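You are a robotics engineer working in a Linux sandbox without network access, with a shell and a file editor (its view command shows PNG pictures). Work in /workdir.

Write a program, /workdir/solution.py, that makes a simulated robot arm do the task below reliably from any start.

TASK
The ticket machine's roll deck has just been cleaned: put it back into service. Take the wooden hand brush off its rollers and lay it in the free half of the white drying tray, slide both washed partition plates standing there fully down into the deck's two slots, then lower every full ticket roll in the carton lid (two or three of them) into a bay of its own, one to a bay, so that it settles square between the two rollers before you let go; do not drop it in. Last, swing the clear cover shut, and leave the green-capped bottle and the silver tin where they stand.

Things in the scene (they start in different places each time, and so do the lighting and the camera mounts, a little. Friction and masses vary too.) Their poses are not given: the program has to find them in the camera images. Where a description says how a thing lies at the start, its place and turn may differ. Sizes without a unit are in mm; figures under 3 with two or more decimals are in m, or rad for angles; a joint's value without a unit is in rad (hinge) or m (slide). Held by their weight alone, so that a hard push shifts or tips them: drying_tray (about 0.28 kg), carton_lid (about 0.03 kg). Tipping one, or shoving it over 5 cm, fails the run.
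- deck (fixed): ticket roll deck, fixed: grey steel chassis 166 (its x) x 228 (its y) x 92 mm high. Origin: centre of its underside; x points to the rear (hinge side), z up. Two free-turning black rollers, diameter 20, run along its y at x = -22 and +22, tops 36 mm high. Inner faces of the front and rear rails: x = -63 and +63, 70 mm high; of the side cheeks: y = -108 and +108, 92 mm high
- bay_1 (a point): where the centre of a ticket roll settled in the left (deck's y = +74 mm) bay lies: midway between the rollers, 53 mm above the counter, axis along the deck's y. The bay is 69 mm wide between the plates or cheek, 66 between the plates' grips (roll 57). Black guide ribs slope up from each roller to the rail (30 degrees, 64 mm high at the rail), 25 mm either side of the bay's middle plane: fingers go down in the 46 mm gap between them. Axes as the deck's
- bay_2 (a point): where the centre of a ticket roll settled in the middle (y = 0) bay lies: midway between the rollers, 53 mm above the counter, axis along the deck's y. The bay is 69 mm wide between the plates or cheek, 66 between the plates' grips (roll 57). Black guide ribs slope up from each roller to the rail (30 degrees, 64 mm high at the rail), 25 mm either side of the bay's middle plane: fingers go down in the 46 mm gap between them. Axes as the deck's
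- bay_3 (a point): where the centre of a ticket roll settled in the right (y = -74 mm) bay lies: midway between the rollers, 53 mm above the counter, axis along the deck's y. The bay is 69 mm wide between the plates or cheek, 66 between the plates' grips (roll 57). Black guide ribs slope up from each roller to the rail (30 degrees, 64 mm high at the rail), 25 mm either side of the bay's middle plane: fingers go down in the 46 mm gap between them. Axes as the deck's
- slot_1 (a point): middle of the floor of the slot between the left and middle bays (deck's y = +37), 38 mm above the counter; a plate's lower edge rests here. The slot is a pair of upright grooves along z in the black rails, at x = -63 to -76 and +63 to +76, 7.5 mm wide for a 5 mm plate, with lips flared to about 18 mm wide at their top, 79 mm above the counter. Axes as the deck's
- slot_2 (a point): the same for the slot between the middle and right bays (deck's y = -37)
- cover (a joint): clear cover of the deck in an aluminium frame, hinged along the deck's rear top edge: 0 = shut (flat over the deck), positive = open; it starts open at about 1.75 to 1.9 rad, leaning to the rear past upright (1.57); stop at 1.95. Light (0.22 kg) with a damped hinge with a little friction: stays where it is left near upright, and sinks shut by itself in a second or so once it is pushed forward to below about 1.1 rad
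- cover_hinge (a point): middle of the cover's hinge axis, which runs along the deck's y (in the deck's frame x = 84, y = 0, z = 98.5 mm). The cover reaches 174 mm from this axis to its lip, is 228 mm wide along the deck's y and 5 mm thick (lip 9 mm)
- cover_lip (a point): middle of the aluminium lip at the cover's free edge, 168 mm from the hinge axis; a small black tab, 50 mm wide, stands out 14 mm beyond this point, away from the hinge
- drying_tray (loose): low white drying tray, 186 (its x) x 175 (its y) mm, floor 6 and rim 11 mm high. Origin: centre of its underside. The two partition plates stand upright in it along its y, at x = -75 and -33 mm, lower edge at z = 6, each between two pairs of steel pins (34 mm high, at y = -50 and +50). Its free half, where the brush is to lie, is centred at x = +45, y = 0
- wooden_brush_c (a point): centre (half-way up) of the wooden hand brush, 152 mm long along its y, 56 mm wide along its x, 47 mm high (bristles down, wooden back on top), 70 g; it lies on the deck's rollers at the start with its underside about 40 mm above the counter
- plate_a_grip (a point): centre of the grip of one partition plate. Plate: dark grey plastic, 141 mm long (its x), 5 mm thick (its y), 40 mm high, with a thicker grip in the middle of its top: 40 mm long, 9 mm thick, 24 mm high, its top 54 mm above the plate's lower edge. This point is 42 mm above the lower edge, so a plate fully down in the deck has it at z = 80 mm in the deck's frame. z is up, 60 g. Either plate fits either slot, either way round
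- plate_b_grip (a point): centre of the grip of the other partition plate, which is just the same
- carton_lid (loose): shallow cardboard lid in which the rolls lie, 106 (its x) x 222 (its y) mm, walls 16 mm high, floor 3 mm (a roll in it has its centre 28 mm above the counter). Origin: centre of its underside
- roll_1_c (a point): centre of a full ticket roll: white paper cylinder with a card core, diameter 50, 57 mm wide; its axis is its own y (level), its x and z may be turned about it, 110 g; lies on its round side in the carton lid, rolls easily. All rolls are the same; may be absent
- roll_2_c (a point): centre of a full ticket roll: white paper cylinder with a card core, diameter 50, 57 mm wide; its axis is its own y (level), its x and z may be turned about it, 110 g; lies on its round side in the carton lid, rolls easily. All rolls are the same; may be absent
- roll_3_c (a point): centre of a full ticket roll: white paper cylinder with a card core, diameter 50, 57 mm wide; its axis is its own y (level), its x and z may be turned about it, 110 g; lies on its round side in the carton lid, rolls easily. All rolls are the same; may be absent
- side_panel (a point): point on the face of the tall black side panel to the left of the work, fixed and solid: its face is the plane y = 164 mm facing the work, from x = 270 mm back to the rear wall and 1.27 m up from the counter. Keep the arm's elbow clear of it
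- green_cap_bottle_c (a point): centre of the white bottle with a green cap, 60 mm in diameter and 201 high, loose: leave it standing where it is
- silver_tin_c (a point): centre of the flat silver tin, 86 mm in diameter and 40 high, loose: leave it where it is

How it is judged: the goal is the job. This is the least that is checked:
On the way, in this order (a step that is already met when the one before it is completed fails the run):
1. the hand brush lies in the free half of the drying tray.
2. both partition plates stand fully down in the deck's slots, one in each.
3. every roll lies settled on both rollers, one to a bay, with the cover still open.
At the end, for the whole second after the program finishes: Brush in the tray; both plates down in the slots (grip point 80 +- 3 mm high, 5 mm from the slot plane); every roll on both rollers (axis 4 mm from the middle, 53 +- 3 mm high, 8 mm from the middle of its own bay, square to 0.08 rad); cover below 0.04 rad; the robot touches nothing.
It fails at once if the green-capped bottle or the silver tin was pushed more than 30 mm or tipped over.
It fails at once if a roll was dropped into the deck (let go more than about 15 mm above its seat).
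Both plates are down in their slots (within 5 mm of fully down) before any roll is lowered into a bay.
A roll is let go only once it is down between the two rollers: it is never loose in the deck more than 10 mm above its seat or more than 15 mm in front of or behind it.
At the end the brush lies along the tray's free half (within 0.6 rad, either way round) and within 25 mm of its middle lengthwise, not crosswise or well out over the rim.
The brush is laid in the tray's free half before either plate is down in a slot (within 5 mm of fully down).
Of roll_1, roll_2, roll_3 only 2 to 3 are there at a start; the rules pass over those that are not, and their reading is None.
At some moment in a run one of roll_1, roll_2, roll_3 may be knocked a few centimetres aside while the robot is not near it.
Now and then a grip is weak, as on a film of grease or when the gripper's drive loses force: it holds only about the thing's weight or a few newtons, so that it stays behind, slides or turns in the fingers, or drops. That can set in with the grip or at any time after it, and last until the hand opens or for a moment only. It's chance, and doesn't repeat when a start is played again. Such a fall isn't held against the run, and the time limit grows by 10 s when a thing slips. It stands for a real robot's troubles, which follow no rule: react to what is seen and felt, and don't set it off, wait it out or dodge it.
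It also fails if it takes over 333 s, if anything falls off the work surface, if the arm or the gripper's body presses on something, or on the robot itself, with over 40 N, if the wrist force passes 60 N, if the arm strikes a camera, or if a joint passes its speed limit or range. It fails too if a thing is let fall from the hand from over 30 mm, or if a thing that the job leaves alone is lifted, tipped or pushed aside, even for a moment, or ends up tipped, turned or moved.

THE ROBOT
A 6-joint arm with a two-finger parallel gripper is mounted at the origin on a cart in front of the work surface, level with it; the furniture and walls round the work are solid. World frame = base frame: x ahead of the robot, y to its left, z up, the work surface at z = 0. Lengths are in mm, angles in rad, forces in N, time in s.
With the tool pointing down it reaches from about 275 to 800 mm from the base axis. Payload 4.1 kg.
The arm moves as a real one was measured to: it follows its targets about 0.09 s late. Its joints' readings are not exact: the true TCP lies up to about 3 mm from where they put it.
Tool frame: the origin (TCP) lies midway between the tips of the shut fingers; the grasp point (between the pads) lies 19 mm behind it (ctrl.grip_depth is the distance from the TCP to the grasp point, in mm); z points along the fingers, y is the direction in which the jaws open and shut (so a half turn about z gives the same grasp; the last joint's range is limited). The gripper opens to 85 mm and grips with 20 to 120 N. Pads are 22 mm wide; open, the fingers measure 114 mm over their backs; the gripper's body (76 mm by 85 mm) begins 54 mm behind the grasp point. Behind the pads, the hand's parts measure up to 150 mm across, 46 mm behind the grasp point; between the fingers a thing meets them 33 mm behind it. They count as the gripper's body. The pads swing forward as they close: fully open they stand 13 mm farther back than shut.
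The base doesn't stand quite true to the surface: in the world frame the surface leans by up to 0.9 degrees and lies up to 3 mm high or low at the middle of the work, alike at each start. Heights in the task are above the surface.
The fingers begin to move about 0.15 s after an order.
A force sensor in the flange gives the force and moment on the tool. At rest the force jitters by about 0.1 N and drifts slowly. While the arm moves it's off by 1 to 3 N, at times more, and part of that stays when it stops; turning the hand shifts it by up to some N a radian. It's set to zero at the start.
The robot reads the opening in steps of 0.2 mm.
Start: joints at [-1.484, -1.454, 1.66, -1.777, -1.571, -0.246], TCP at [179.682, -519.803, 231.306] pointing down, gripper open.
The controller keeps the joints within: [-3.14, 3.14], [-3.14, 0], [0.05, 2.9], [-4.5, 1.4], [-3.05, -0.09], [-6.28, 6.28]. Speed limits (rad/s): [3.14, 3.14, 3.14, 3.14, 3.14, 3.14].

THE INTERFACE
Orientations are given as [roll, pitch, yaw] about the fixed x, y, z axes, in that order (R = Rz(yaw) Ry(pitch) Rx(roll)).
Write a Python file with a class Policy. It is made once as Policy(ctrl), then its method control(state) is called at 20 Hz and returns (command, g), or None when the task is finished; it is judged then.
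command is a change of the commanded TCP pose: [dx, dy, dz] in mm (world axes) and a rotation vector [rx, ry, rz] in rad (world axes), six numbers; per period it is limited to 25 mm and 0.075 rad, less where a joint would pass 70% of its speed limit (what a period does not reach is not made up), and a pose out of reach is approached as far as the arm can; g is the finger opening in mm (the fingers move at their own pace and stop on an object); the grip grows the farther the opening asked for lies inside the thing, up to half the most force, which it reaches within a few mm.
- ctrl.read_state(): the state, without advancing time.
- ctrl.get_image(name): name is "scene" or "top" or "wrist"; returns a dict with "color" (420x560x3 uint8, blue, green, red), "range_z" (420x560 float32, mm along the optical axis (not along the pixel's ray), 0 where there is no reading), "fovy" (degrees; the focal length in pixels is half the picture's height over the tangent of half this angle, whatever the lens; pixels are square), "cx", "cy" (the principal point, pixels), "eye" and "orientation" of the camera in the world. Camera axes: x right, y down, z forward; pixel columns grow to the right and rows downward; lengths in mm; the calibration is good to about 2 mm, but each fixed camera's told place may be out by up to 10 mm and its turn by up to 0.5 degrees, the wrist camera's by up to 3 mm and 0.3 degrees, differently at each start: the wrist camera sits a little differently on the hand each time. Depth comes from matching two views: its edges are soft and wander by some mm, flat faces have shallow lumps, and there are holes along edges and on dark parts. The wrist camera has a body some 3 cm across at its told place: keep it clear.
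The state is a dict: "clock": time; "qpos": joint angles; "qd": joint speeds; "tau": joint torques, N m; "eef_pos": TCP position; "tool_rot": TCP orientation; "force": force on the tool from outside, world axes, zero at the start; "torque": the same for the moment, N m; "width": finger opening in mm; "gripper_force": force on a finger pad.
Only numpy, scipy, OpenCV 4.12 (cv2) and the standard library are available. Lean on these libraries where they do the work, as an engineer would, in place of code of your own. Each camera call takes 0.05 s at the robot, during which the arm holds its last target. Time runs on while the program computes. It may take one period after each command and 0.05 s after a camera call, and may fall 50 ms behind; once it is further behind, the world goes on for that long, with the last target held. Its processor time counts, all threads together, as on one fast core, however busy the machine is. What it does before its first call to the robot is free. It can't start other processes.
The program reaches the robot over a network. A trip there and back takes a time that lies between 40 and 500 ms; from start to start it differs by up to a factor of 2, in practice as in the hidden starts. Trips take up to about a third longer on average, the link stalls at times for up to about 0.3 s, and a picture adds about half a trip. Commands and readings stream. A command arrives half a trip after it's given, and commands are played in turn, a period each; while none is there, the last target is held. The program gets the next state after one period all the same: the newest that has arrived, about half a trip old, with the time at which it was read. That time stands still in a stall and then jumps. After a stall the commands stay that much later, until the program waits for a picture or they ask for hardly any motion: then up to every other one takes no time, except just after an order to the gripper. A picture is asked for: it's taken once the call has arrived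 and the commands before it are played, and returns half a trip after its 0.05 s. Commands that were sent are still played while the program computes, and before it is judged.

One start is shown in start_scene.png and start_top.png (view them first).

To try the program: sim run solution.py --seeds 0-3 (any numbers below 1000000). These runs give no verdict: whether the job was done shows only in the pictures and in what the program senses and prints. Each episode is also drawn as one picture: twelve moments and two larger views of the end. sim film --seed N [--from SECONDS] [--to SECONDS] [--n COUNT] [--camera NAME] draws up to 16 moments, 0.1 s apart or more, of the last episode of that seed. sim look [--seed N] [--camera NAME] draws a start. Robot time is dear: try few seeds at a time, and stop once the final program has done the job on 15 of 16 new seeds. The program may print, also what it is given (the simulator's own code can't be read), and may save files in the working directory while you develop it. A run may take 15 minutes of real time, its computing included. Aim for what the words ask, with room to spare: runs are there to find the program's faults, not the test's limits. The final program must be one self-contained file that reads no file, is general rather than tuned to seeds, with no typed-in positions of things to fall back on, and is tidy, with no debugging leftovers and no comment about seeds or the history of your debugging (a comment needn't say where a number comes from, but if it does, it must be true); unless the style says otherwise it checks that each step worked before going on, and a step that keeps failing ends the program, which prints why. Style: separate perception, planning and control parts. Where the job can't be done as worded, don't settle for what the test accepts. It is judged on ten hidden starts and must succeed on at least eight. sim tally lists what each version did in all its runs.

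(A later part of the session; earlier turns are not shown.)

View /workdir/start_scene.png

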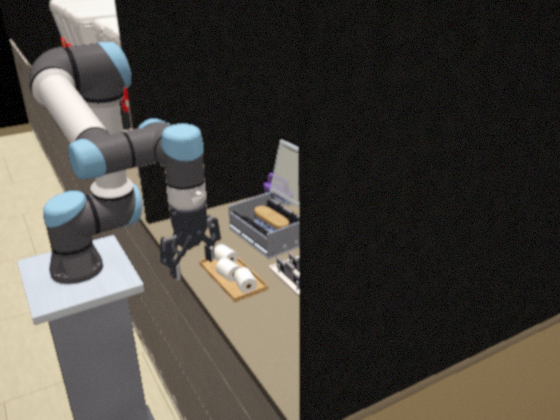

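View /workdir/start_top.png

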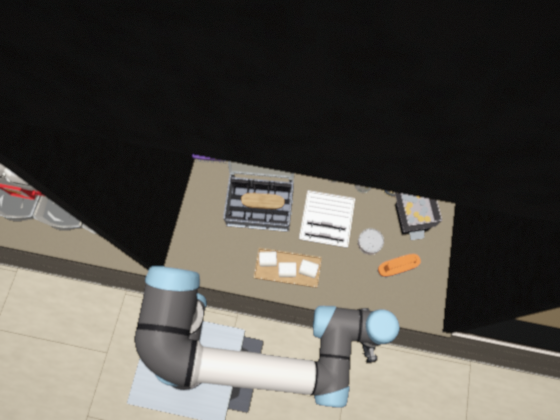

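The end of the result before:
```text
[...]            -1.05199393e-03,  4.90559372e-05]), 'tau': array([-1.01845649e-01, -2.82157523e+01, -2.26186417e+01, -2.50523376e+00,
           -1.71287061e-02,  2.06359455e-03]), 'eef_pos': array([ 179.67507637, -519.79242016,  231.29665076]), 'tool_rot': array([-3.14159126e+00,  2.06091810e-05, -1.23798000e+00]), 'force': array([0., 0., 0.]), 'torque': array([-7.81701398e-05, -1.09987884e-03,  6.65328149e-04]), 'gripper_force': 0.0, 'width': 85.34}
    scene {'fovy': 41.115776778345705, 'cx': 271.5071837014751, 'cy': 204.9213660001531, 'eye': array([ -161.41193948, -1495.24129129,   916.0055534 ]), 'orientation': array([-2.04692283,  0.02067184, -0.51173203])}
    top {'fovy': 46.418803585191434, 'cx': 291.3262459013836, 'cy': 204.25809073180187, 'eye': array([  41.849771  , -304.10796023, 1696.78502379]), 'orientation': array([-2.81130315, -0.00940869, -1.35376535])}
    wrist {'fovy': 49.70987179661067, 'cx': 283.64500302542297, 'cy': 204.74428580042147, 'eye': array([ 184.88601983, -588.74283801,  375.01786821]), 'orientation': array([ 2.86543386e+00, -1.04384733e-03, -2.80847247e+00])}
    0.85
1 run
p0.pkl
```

```bash
cd /workdir; python3 -c "import matplotlib; print(matplotlib.__version__)"; cat > u.py <<'E'
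import numpy as np,cv2,pickle
from scipy.spatial.transform import Rotation as Ro
np.set_printoptions(precision=3,suppress=True,linewidth=160)
def R(o): return Ro.from_euler('xyz',o).as_matrix()
def cloud(im):
    z=im['range_z'];h,w=z.shape;f=h/2/np.tan(np.radians(im['fovy'])/2)
    u,v=np.meshgrid(np.arange(w),np.arange(h))
    p=np.stack([(u-im['cx'])/f*z,(v-im['cy'])/f*z,z],-1)
    P=p@R(im['orientation']).T+im['eye'];P[z<=0]=np.nan
    return P
def cm(a,lo,hi):
    o=cv2.applyColorMap(np.uint8(np.clip((np.nan_to_num(a)-lo)/(hi-lo),0,1)*255),cv2.COLORMAP_TURBO);o[np.isnan(a)]=0;return o
def load(p): return pickle.load(open(p,'rb'))
E
python3 -c "
from u import *
o=load('d/p0.pkl')
rows=[]
for n in('scene','top','wrist'):
    P=cloud(o[n]);rows.append(np.hstack([o[n]['color'],cm(P[...,2],-20,150),cm(P[...,2],0,1500)]))
cv2.imwrite('m.png',np.vstack(rows))
st=o['st'];Rt=R(st['tool_rot'])
print(Rt.T@(o['wrist']['eye']-st['eef_pos']));print(Rt.T@R(o['wrist']['orientation']))
P=cloud(o['top'])
for v in range(0,340,10):print(v,P[v,330],P[v,150],P[v,520])
P=cloud(o['scene'])
for v in range(0,420,20):print(v,P[v,280],P[v,310],P[v,400],P[v,540])
"
```

View /workdir/m.png

```text
[  66.866   17.601 -143.723]
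[[ 0.    -0.962 -0.273]
 [ 1.     0.     0.001]
 [-0.001 -0.273  0.962]]
0 [nan nan nan] [ 257.457 -159.875 1423.409] [ 255.45  -386.08  1482.629]
10 [nan nan nan] [ 257.588 -156.881 1412.668] [ 255.354 -389.157 1475.786]
20 [ 256.955 -284.646 1437.514] [ 256.71  -154.404 1402.634] [nan nan nan]
30 [ 255.971 -285.546 1429.239] [ 257.915 -150.273 1389.008] [ 255.088 -395.742 1461.155]
40 [ 255.533 -286.44  1419.794] [ 258.113 -146.617 1375.938] [ 255.452 -399.509 1452.707]
50 [nan nan nan] [ 257.882 -143.033 1362.628] [ 254.108 -402.688 1445.824]
60 [ 257.347 -288.178 1395.412] [ 258.464 -138.567 1347.06 ] [ 255.181 -407.191 1435.631]
70 [ 257.334 -289.214 1383.357] [ 258.743 -134.019 1330.839] [ 254.711 -411.184 1426.803]
80 [ 255.733 -290.419 1372.91 ] [ 257.979 -129.966 1315.204] [nan nan nan]
90 [ 257.178 -291.505 1356.98 ] [ 257.688 -125.184 1297.467] [ 255.682 -420.907 1404.996]
100 [ 257.248 -292.762 1342.15 ] [ 258.307 -119.221 1276.494] [ 254.587 -425.325 1395.315]
110 [ 256.053 -294.172 1328.404] [ 259.046 -112.647 1253.437] [ 255.57  -431.242 1381.986]
120 [ 256.667 -295.597 1310.387] [ 259.746 -105.527 1228.348] [ 255.171 -436.701 1369.882]
130 [ 255.971 -297.188 1293.394] [ 259.691  -98.457 1202.564] [ 255.854 -443.224 1355.247]
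140 [nan nan nan] [ 259.005  -91.299 1175.72 ] [ 254.594 -448.892 1342.804]
150 [ 257.641 -300.693 1248.725] [499.772 162.841 531.816] [ 254.486 -455.77  1327.494]
160 [ 257.569 -302.713 1225.318] [480.162 162.187 511.334] [nan nan nan]
170 [ 256.478 -304.918 1202.058] [462.271 163.885 484.296] [ 255.309 -471.945 1291.332]
180 [ 257.19  -307.344 1172.145] [445.311 167.383 451.797] [ 256.084 -481.329 1270.31 ]
190 [ 697.838 -322.114    3.496] [nan nan nan] [ 256.364 -491.089 1248.522]
200 [ 658.142 -329.52     6.835] [402.881 166.407 405.882] [ 255.467 -500.633 1227.389]
210 [ 620.764 -336.885    5.406] [382.808 168.483 374.927] [ 254.524 -510.995 1204.441]
220 [ 584.972 -344.244    0.466] [358.767 165.767 356.778] [ 255.819 -524.645 1173.836]
230 [ 545.662 -351.189    8.321] [335.121 164.166 335.034] [ 501.697 -807.41   507.529]
240 [ 512.267 -358.557   -2.146] [314.497 168.539 295.08 ] [ 476.612 -810.664  503.978]
250 [ 473.463 -365.144    8.738] [290.412 168.325 267.779] [nan nan nan]
260 [ 441.94  -372.634   -7.388] [280.879 200.096 141.077] [ 419.2   -806.678  521.329]
270 [ 403.206 -378.713    9.265] [269.628 237.421  -7.839] [ 393.946 -808.013  522.081]
280 [ 361.401 -383.521   47.683] [ 284.221  358.623 -431.778] [ 368.942 -809.145  523.249]
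290 [ 334.528 -391.819   11.626] [ 285.452  483.483 -884.608] [ 343.183 -808.361  528.796]
300 [ 302.149 -398.67     4.892] [nan nan nan] [ 318.303 -808.142  532.954]
310 [ 198.462 -373.717  530.483] [nan nan nan] [ 296.132 -812.346  526.858]
320 [ 174.498 -377.291  542.967] [ 83.822  17.909 574.162] [ 271.344 -810.632  534.333]
330 [ 153.139 -382.003  536.275] [ 61.903  -5.764 634.736] [  346.531 -1053.222   -17.277]
0 [794.106 160.215 674.746] [ 265.183 -835.663  816.223] [ 414.415 -842.766  805.034] [ 720.913 -844.796  780.803]
20 [796.231 165.607 611.717] [ 264.429 -837.335  791.022] [ 417.525 -842.701  777.067] [ 727.649 -847.159  747.978]
40 [790.981 158.26  549.146] [ 264.478 -837.779  764.846] [ 421.066 -842.275  748.005] [ 740.589 -845.303  712.673]
60 [788.192 155.231 483.98 ] [ 264.514 -838.263  737.851] [ 422.904 -843.881  718.467] [ 754.215 -843.321  675.613]
80 [790.963 161.928 413.975] [nan nan nan] [nan nan nan] [ 764.054 -844.388  638.02 ]
100 [789.662 161.608 343.58 ] [nan nan nan] [nan nan nan] [ 774.817 -845.141  598.687]
120 [788.207 161.086 270.925] [ 265.118 -839.053  651.215] [ 434.357 -842.908  621.274] [ 790.41  -842.94   555.985]
140 [782.63  153.432 198.933] [ 266.042 -838.246  619.86 ] [ 440.984 -839.836  584.892] [ 805.475 -841.551  511.529]
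160 [779.601 150.287 122.872] [ 265.87  -839.144  588.164] [nan nan nan] [ 814.741 -844.488  467.746]
180 [649.836 -74.711 162.116] [ 267.213 -837.741  554.118] [nan nan nan] [ 832.222 -842.388  418.282]
200 [nan nan nan] [ 265.581 -840.923  521.45 ] [nan nan nan] [ 843.065 -845.117  370.113]
220 [ 610.338 -140.007   57.465] [ 267.147 -839.23   484.611] [ 454.19  -843.753  432.953] [nan nan nan]
240 [ 545.199 -252.516   61.295] [ 268.738 -837.527  446.192] [ 461.616 -840.845  387.95 ] [ 873.033 -846.646  263.066]
260 [nan nan nan] [ 268.134 -839.211  408.723] [ 465.457 -841.934  344.156] [ 892.438 -845.472  203.136]
280 [ 467.227 -386.093   25.773] [ 268.797 -838.989  368.31 ] [ 473.628 -838.759  294.449] [ 909.979 -846.069  141.771]
300 [ 433.137 -444.453    8.69 ] [ 265.814 -844.354  331.236] [ 473.483 -844.404  251.108] [ 934.383 -843.204   72.427]
320 [ 365.478 -562.376   51.474] [ 269.959 -838.894  282.674] [ 480.589 -842.842  198.391] [ 958.521 -841.288   -0.144]
340 [ 331.857 -620.285   47.488] [ 270.767 -838.557  236.8  ] [ 487.916 -841.358  143.025] [1905.958 -311.538 -877.023]
360 [ 319.528 -640.502    8.868] [ 269.119 -841.985  193.052] [ 491.543 -843.885   89.814] [1798.235 -395.963 -882.257]
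380 [ 286.191 -698.142   12.961] [ 271.628 -839.146  140.285] [ 499.847 -842.054   28.251] [1681.204 -483.478 -869.704]
400 [ 258.938 -745.09    10.075] [ 271.83  -839.849   89.277] [1100.138 -261.791 -878.138] [1594.745 -552.262 -878.344]
Traceback (most recent call last):
  File "<string>", line 1, in <module>
    import matplotlib; print(matplotlib.__version__)
    ^^^^^^^^^^^^^^^^^
ModuleNotFoundError: No module named 'matplotlib'
```

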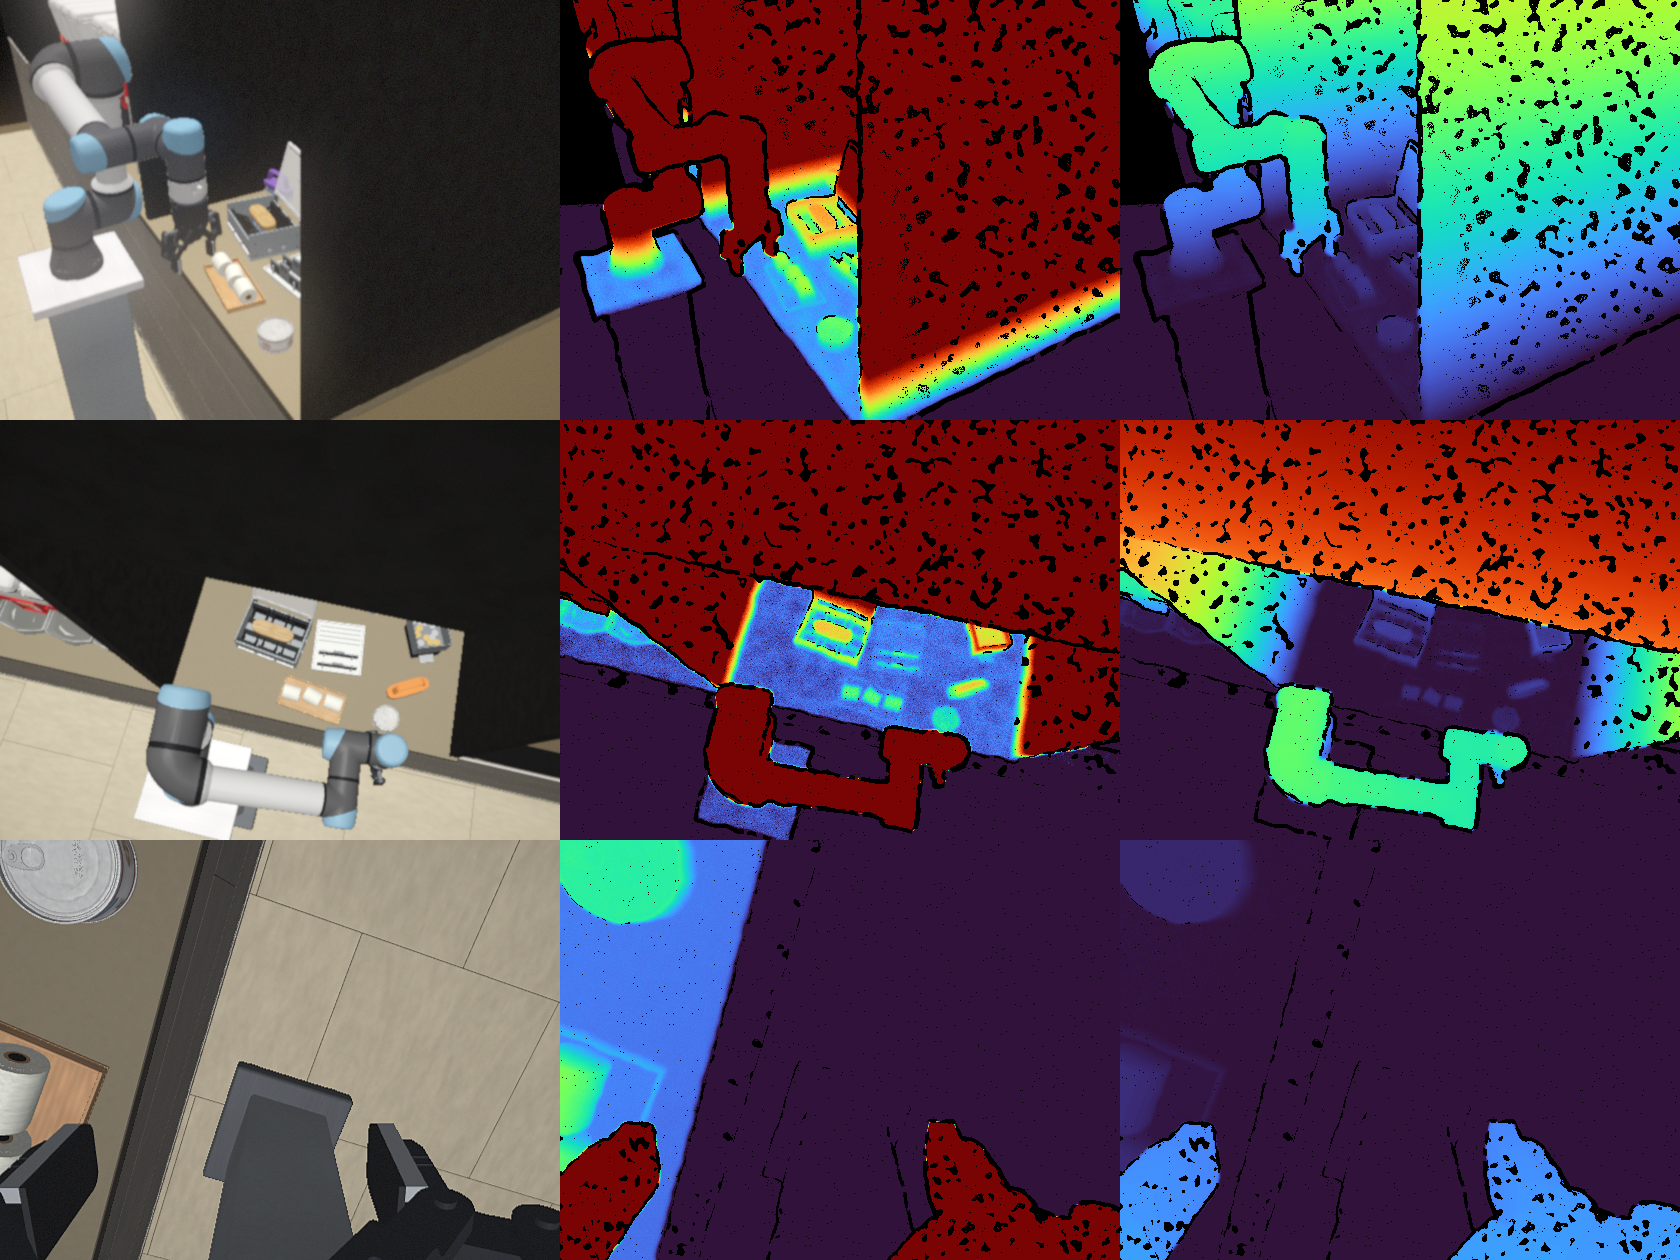

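```bash
cd /workdir; cat >> u.py <<'E'
DH=[(162.5,0,np.pi/2),(0,-425,0),(0,-392.2,0),(133.3,0,np.pi/2),(99.7,0,-np.pi/2),(99.6,0,0)]
def fk(q):
    T=np.diag([-1.,-1,1,1]);o=[]
    for t,(d,a,al) in zip(q,DH):
        c,s,ca,sa=np.cos(t),np.sin(t),np.cos(al),np.sin(al)
        T=T@np.array([[c,-s*ca,s*sa,a*c],[s,c*ca,-c*sa,a*s],[0,sa,ca,d],[0,0,0,1]]);o.append(T)
    return o
E
python3 -c "
from u import *
for T in fk([-1.484112, -1.453512,  1.660032, -1.777296, -1.5708  , -0.246132]):print(T[:3,3])
print(T)"
cat > probe1.py <<'E'
import numpy as np, pickle
from scipy.spatial.transform import Rotation as Ro
def down(y): return Ro.from_euler('xyz',[np.pi,0,y])
class Policy:
    def __init__(s,c):
        s.c=c;s.g=85;s.gen=s.run();s.log=[];s.ims=[]
    def move(s,p,R,v=350):
        p=np.array(p,float);d=p-s.p;r=(R*s.R.inv()).as_rotvec()
        n=int(max(np.linalg.norm(d)/v*1.6,np.linalg.norm(r)/1.3*1.6,.4)*20)+1
        for k in np.diff(.5-.5*np.cos(np.linspace(0,np.pi,n+1))):
            s.p=s.p+d*k
            yield np.r_[d*k,r*k]
        s.R=R
    def wait(s,t):
        for _ in range(int(t*20)): yield np.zeros(6)
    def snap(s,n='wrist'):
        im=s.c.get_image(n);im['st']=s.c.read_state();im['p']=s.p.copy();im['R']=s.R.as_matrix();im['name']=n;s.ims.append(im)
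        print(n,im['st']['clock'],im['st']['eef_pos']-s.p,im['st']['force'],im['st']['qpos'])
    def run(s):
        s.p=s.st['eef_pos'].copy();s.R=Ro.from_euler('xyz',s.st['tool_rot'])
        s.snap('top')
        for p,y in[((400,-320,200),-1.57),((580,-300,200),-1.57),((520,-200,300),-1.57),((560,-90,200),-1.57),((560,-90,200),-3.14),((560,-90,130),-3.14),((560,-90,330),-3.14)]:
            yield from s.move(p,down(y));yield from s.wait(.3);s.snap()
        for g in(50,9,0):
            s.g=g;yield from s.wait(.9);s.snap()
        pickle.dump((s.ims,s.log),open('d/p1.pkl','wb'))
    def control(s,st):
        s.st=st
        c=next(s.gen,None)
        if c is None: return None
        s.log.append((st,s.p.copy(),s.g))
        return c,s.g
E
sim run probe1.py --seeds 0
python3 -c "
from u import *
ims,log=load('d/p1.pkl')
t=[np.hstack([i['color'],cm(cloud(i)[...,2],-10,110)]) for i in ims[1:]]
cv2.imwrite('m.png',np.vstack(t[:4]));cv2.imwrite('m2.png',np.vstack(t[4:7]+[t[9]]))"
```

View /workdir/m.png

View /workdir/m2.png

```text
[  0.    0.  162.5]
[  4.306 -49.545 584.58 ]
[  37.539 -431.97   504.158]
[ 170.339 -420.429  504.158]
[ 178.97  -519.755  504.156]
[ 178.97  -519.753  404.556]
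[[  -0.945   -0.327   -0.     178.97 ]
 [  -0.327    0.945    0.    -519.753]
 [  -0.       0.      -1.     404.556]
 [   0.       0.       0.       1.   ]]
seed 0: ran (16.37 s)
  peaks (forces smoothed over 0.04 s; joint_speed as a share of its limit): {'wrist_N': 1.58, 'joint_speed': 0.4}
  printed:
    top 0.1917 [-0.00447108 -0.02248567  0.03542152] [ 0.10218049  0.03535657 -0.00091418] [-1.484124 -1.453524  1.659972 -1.777296 -1.5708   -0.246084]
    wrist 2.1667 [ 0.0052348  -0.01727095 -0.00834988] [ 1.5757073  -0.27695021 -0.75810133] [-0.939408 -1.525068  1.82058  -1.866288 -1.570824  0.630636]
    wrist 3.6083 [ 0.01053951 -0.00543792  0.00441266] [ 0.68927416 -0.27029773 -0.0393767 ] [-0.684012 -1.193976  1.411968 -1.788792 -1.570812  0.88602 ]
    wrist 4.95 [ 0.01348351 -0.01251718  0.00774391] [ 1.26109142 -0.39790197 -0.58535594] [-0.610068 -1.455312  1.485324 -1.600824 -1.570812  0.95994 ]
    wrist 6.3 [ 0.00572684 -0.0174321   0.01914276] [ 1.48808398 -0.67837673 -0.34916556] [-0.397872 -1.395036  1.674252 -1.85004  -1.570824  1.172172]
    wrist 8.8333 [-0.00801615 -0.00453854 -0.01574131] [ 3.33342223 -8.29166048  0.16139084] [-0.397872 -1.395     1.674276 -1.850004 -1.5708    2.742168]
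    wrist 9.8833 [-0.00892654 -0.02211877 -0.00736342] [ 3.54619186 -8.65466028 -0.23501712] [-0.397908 -1.334964  1.791576 -2.02734  -1.570788  2.742132]
    wrist 11.4 [-0.01014241 -0.01437753  0.00266857] [ 2.90403644 -8.38143467 -0.60623085] [-0.397884 -1.430028  1.379976 -1.520688 -1.570812  2.74218 ]
    wrist 12.6 [ 0.00565252 -0.01022683  0.01336631] [ 3.42145139 -8.40779427 -0.91607492] [-0.39786  -1.430028  1.379964 -1.520736 -1.570824  2.742168]
    wrist 13.8167 [ 0.00756828 -0.01108847  0.00363702] [ 3.34844956 -8.34929247 -0.91489344] [-0.397872 -1.430004  1.379952 -1.520712 -1.5708    2.742156]
    wrist 14.9833 [-0.00409627 -0.00618601 -0.01055846] [ 2.97766337 -8.25993054 -0.92728004] [-0.397872 -1.430004  1.379976 -1.520688 -1.5708    2.742168]
seed 0 drawn, picture: /workdir/pics/film_2_0.png
1 run
```

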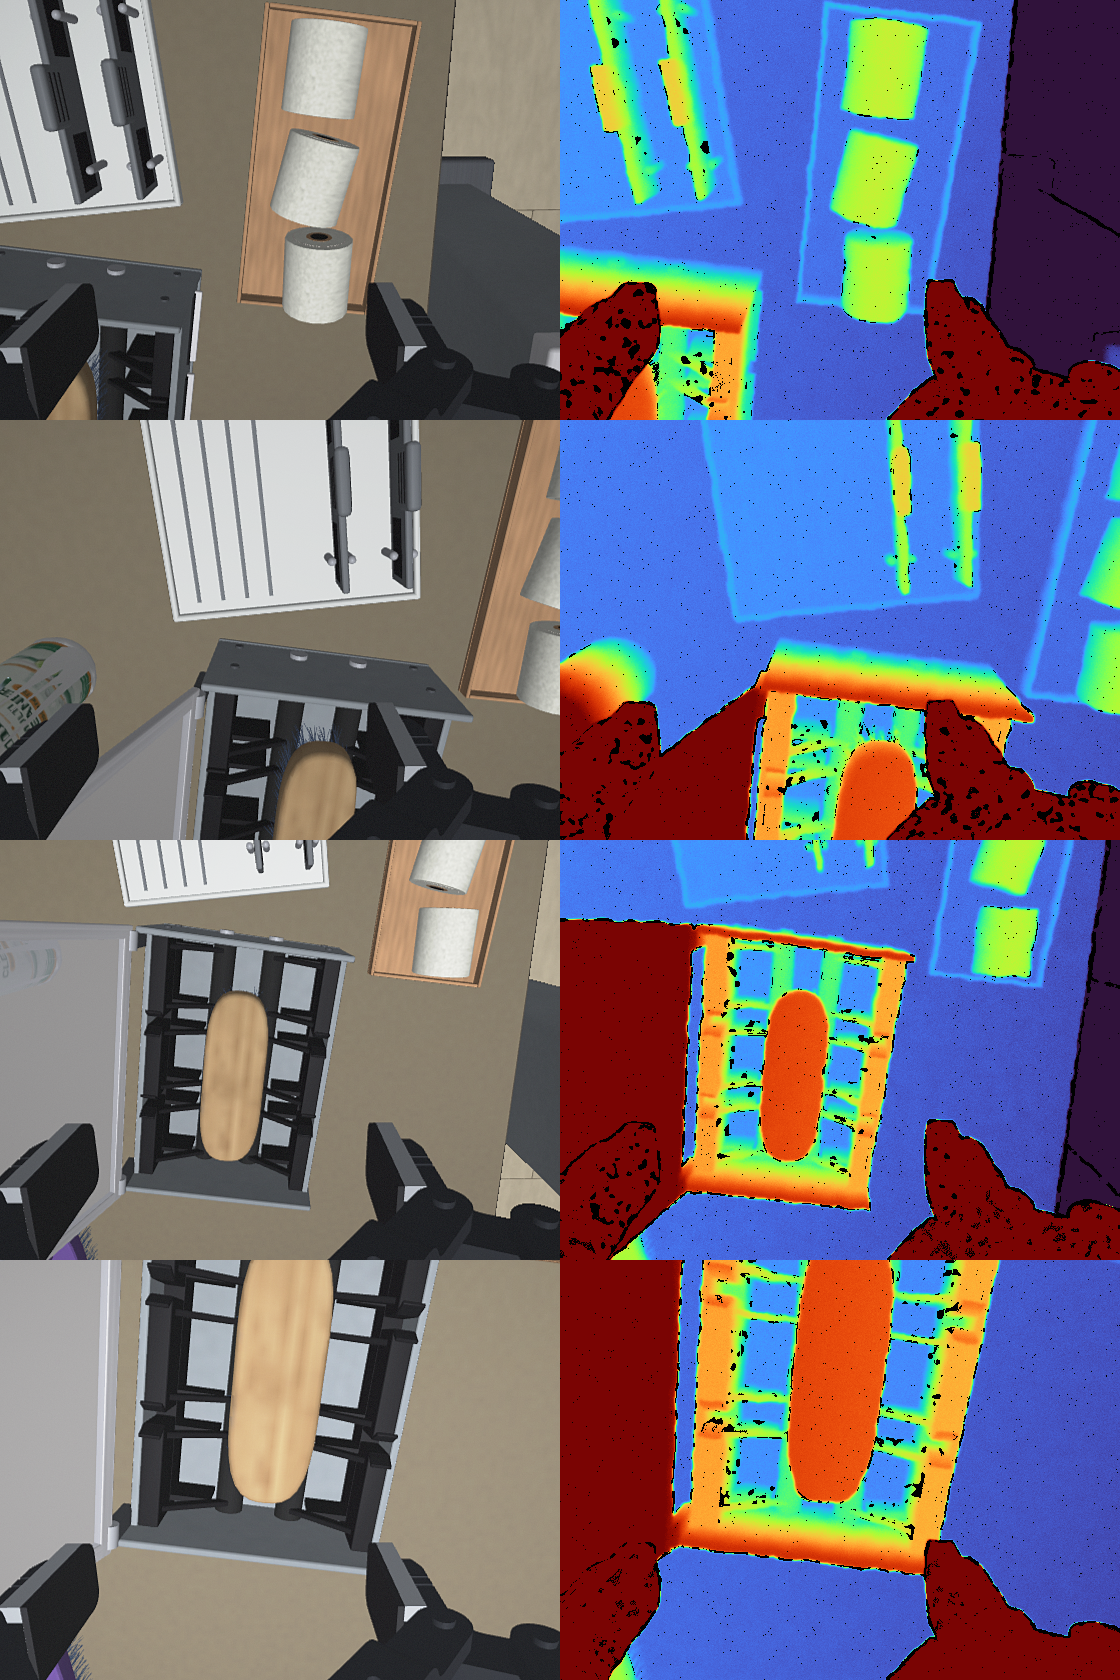

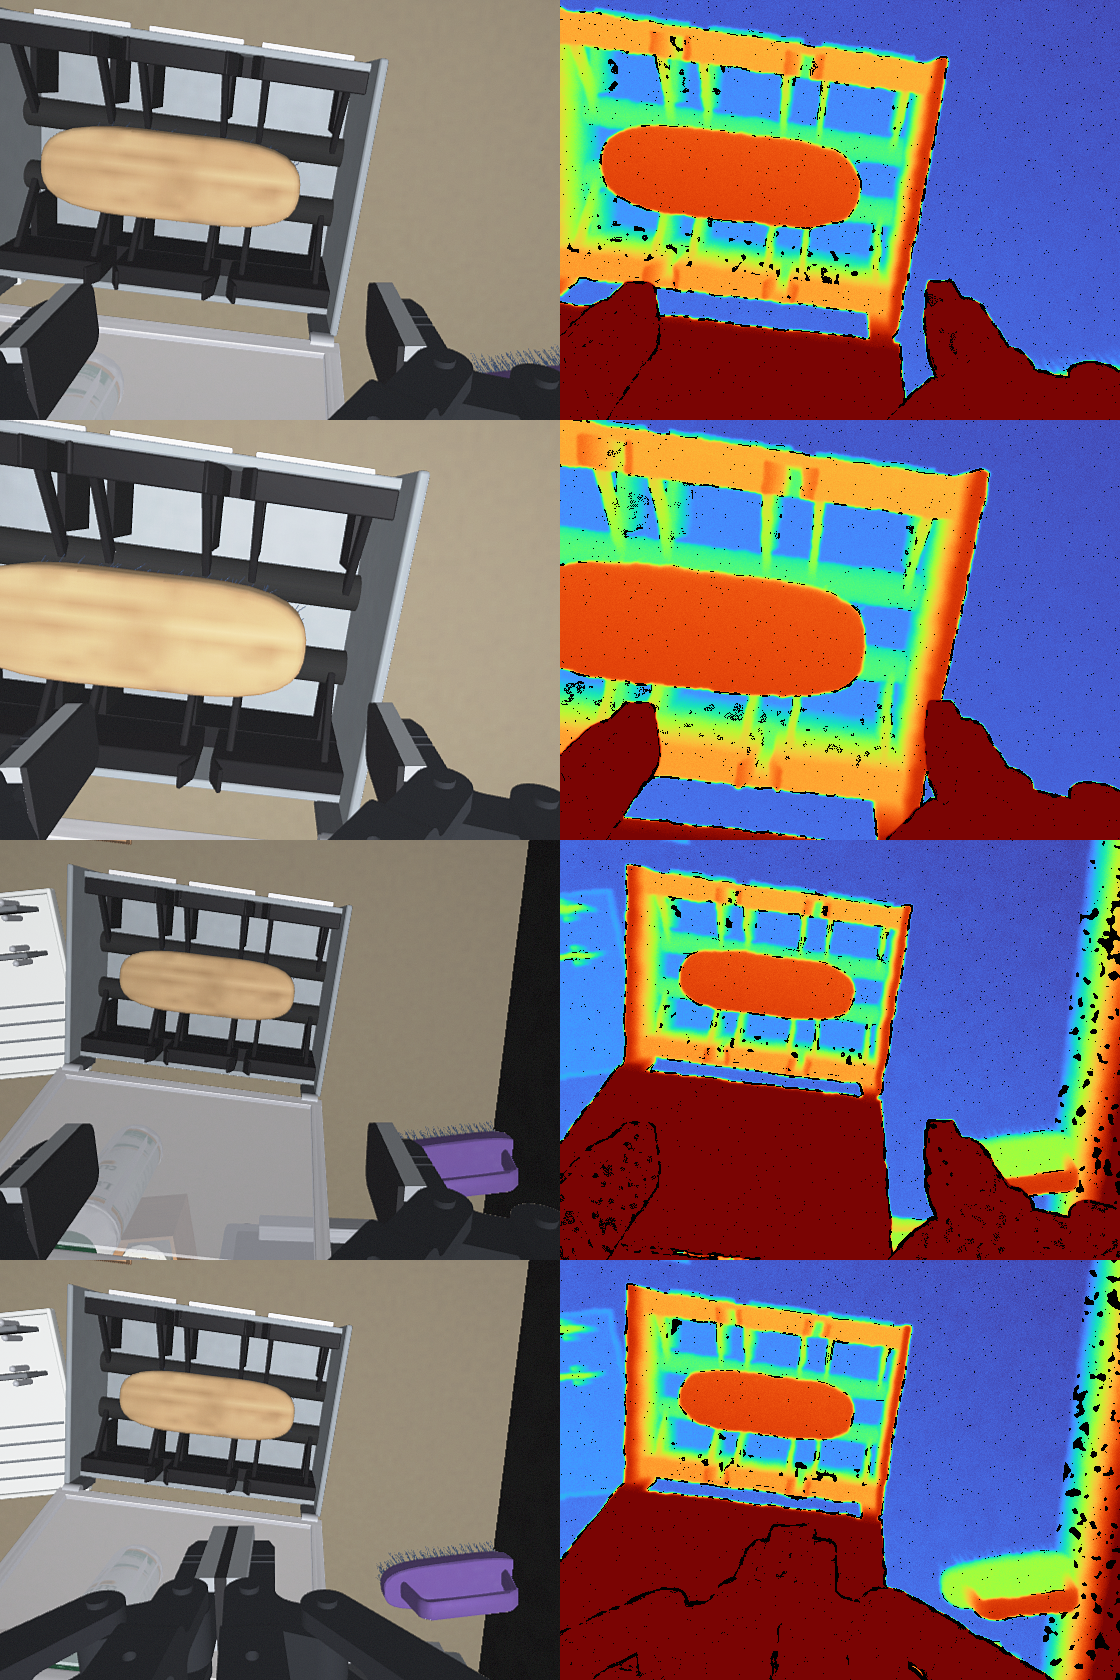

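```bash
cd /workdir; cat > a1.py <<'E'
from u import *
from scipy.optimize import least_squares
ims,log=load('d/p1.pkl')
def plane(P):
    p=P.reshape(-1,3)[::7];p=p[np.abs(p[:,2])<12];c=np.array([0,0,np.median(p[:,2])])
    for t in(4,3,2,1.5,1.5):
        A=np.c_[p[:,0]-550,p[:,1]+200,np.ones(len(p))];m=abs(A@c-p[:,2])<t;c=np.linalg.lstsq(A[m],p[m,2],rcond=None)[0]
    return c,np.std((A@c-p[:,2])[m])
def box(p,c,h):
    q=abs(p-c)-h;return np.linalg.norm(np.maximum(q,0),axis=1)+np.minimum(q.max(1),0)
def sdf(p):
    a=np.c_[abs(p[:,:2]),p[:,2]]
    return np.min([box(a,[0,111,46],[83,3,46]),box(a,[73,0,35],[10,108,35]),np.maximum(np.hypot(a[:,0]-22,a[:,2]-26)-10,a[:,1]-108)],0)
def loc(p,x): return (p-x[:3])@R([0,0,x[3]])
tiles=[]
for k,i in enumerate(ims):
    P=cloud(i);c,s=plane(P);print(k,c*[1000,1000,1],s)
    if k in(3,4,5,6,7):
        p=P.reshape(-1,3);col=i['color'].reshape(-1,3);ok=np.isfinite(p[:,0]);p=p[ok];col=col[ok]
        x=np.array([560,-130,0,-.14]);l=loc(p,x);m=(abs(l[:,0])<90)&(abs(l[:,1])<125)&(l[:,2]>20)&(l[:,2]<97)
        for f in(3,1): x=least_squares(lambda x:sdf(loc(p[m][::15],x)),x,loss='cauchy',f_scale=f,x_scale=[1,1,1,.01]).x
        print('   ',x)
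        if k in(3,5,7):
            l=loc(p,x);o=np.argsort(l[:,2]);l=l[o];col=col[o]
            def draw(a,b,m,H):
                im=np.full((H,840,3),(90,40,40),np.uint8);u=np.int32(a*3+420);v=np.int32(b*3);m=m&(u>0)&(u<839)&(v>0)&(v<H-1)
                for g in range(0,840,30):im[:,g]=(120,70,70)
                for g in range(0,H,30):im[g]=(120,70,70)
                for du in(0,1):
                  for dv in (0,1):im[v[m]+dv,u[m]+du]=np.uint8(255*(col[m]/255)**.6)
                return im
            tiles.append(np.hstack([draw(l[:,1],l[:,0]+110,l[:,2]<105,660),np.vstack([draw(l[:,0],100-l[:,2],abs(l[:,1])<15,330),draw(l[:,1],100-l[:,2],abs(l[:,0])<15,330)])]))
cv2.imwrite('m.png',np.vstack(tiles))
for i in ims[7:]:
    P=cloud(i).reshape(-1,3);l=(P-i['st']['eef_pos'])@R(i['st']['tool_rot']);m=(l[:,2]>-30)&(l[:,2]<10)&(abs(l[:,0])<20)
    print(i['st']['width'],np.percentile(l[m],[1,50,99],axis=0).T.ravel())
for st,p,g in log[-56:]:print(round(st['clock'],2),g,st['width'],round(st['gripper_force'],1),end=' | ')
E
python3 a1.py
```

View /workdir/m.png

View /workdir/pics/film_2_0.png

```text
0 [ 3.267 -2.023  0.278] 0.8549588956730072
1 [14.323 -5.724  5.36 ] 0.6780824600588589
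2 [14.65  -5.538  4.507] 0.6710464853075767
3 [15.127 -4.514  4.744] 0.706804868859442
    [ 545.803 -136.807   23.949   -0.136]
4 [15.107 -3.768  3.974] 0.6435385152286641
    [ 553.39  -143.925   53.296   -0.139]
5 [14.101 -9.308  4.528] 0.667493875611376
    [ 551.852 -135.204   22.882   -0.136]
6 [13.978 -9.368  4.365] 0.6268971159338459
    [ 550.155 -146.013    3.198   -0.137]
7 [13.963 -9.435  4.788] 0.719817276562317
    [ 552.365 -135.34    23.236   -0.135]
8 [14.117 -9.423  4.783] 0.7266873499578899
9 [14.31  -9.329  4.733] 0.7220098694354007
10 [13.948 -9.527  4.819] 0.7270878259939988
85.0 [-17.663   0.54    8.04  -61.516 -41.047  64.995 -29.892 -24.465   1.259]
49.980000000000004 [-16.191   3.169   7.821 -41.65  -23.637  41.589 -29.824 -21.105   1.832]
9.01 [-17.727   3.677   7.951 -26.887  -3.174  25.572 -29.83  -19.97    4.176]
0.0 [-13.247   5.372   8.036 -21.436   2.668  29.69  -29.834 -20.549   1.802]
11.01 85 85.0 0.0 | 11.08 85 85.0 0.0 | 11.12 50 85.0 0.0 | 11.46 50 85.0 0.0 | 11.52 50 85.0 0.0 | 11.57 50 85.0 0.0 | 11.62 50 85.0 0.0 | 11.67 50 85.0 0.0 | 11.72 50 85.0 0.0 | 11.76 50 80.58000000000001 0.0 | 11.82 50 72.76 0.0 | 11.86 50 66.98000000000002 0.0 | 11.92 50 58.650000000000006 0.0 | 11.97 50 51.34 0.0 | 12.02 50 49.980000000000004 0.0 | 12.07 50 49.980000000000004 0.0 | 12.12 50 49.980000000000004 0.0 | 12.17 50 49.980000000000004 0.0 | 12.22 50 49.980000000000004 0.0 | 12.25 50 49.980000000000004 0.0 | 12.32 9 49.980000000000004 0.0 | 12.65 9 49.980000000000004 0.0 | 12.71 9 49.980000000000004 0.0 | 12.76 9 49.980000000000004 0.0 | 12.81 9 49.980000000000004 0.0 | 12.84 9 49.980000000000004 0.0 | 12.9 9 49.980000000000004 0.0 | 12.95 9 44.03 0.0 | 12.99 9 37.91 0.0 | 13.04 9 30.430000000000003 0.0 | 13.11 9 20.400000000000002 0.0 | 13.15 9 14.280000000000001 0.0 | 13.21 9 9.180000000000001 0.0 | 13.26 9 9.01 0.0 | 13.28 9 9.01 0.0 | 13.33 9 9.01 0.0 | 13.4 9 9.01 0.0 | 13.46 9 9.01 0.0 | 13.5 0 9.01 0.0 | 13.86 0 9.01 0.0 | 13.89 0 9.01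 0.0 | 13.95 0 9.01 0.0 | 14.01 0 9.01 0.0 | 14.05 0 9.01 0.0 | 14.1 0 9.01 0.0 | 14.15 0 5.44 0.0 | 14.22 0 0.17 0.0 | 14.26 0 0.0 0.0 | 14.31 0 0.0 0.0 | 14.36 0 0.0 0.0 | 14.41 0 0.0 0.0 | 14.47 0 0.0 0.0 | 14.51 0 0.0 0.0 | 14.55 0 0.0 0.0 | 14.62 0 0.0 0.0 | 14.67 0 0.0 0.0 |
```

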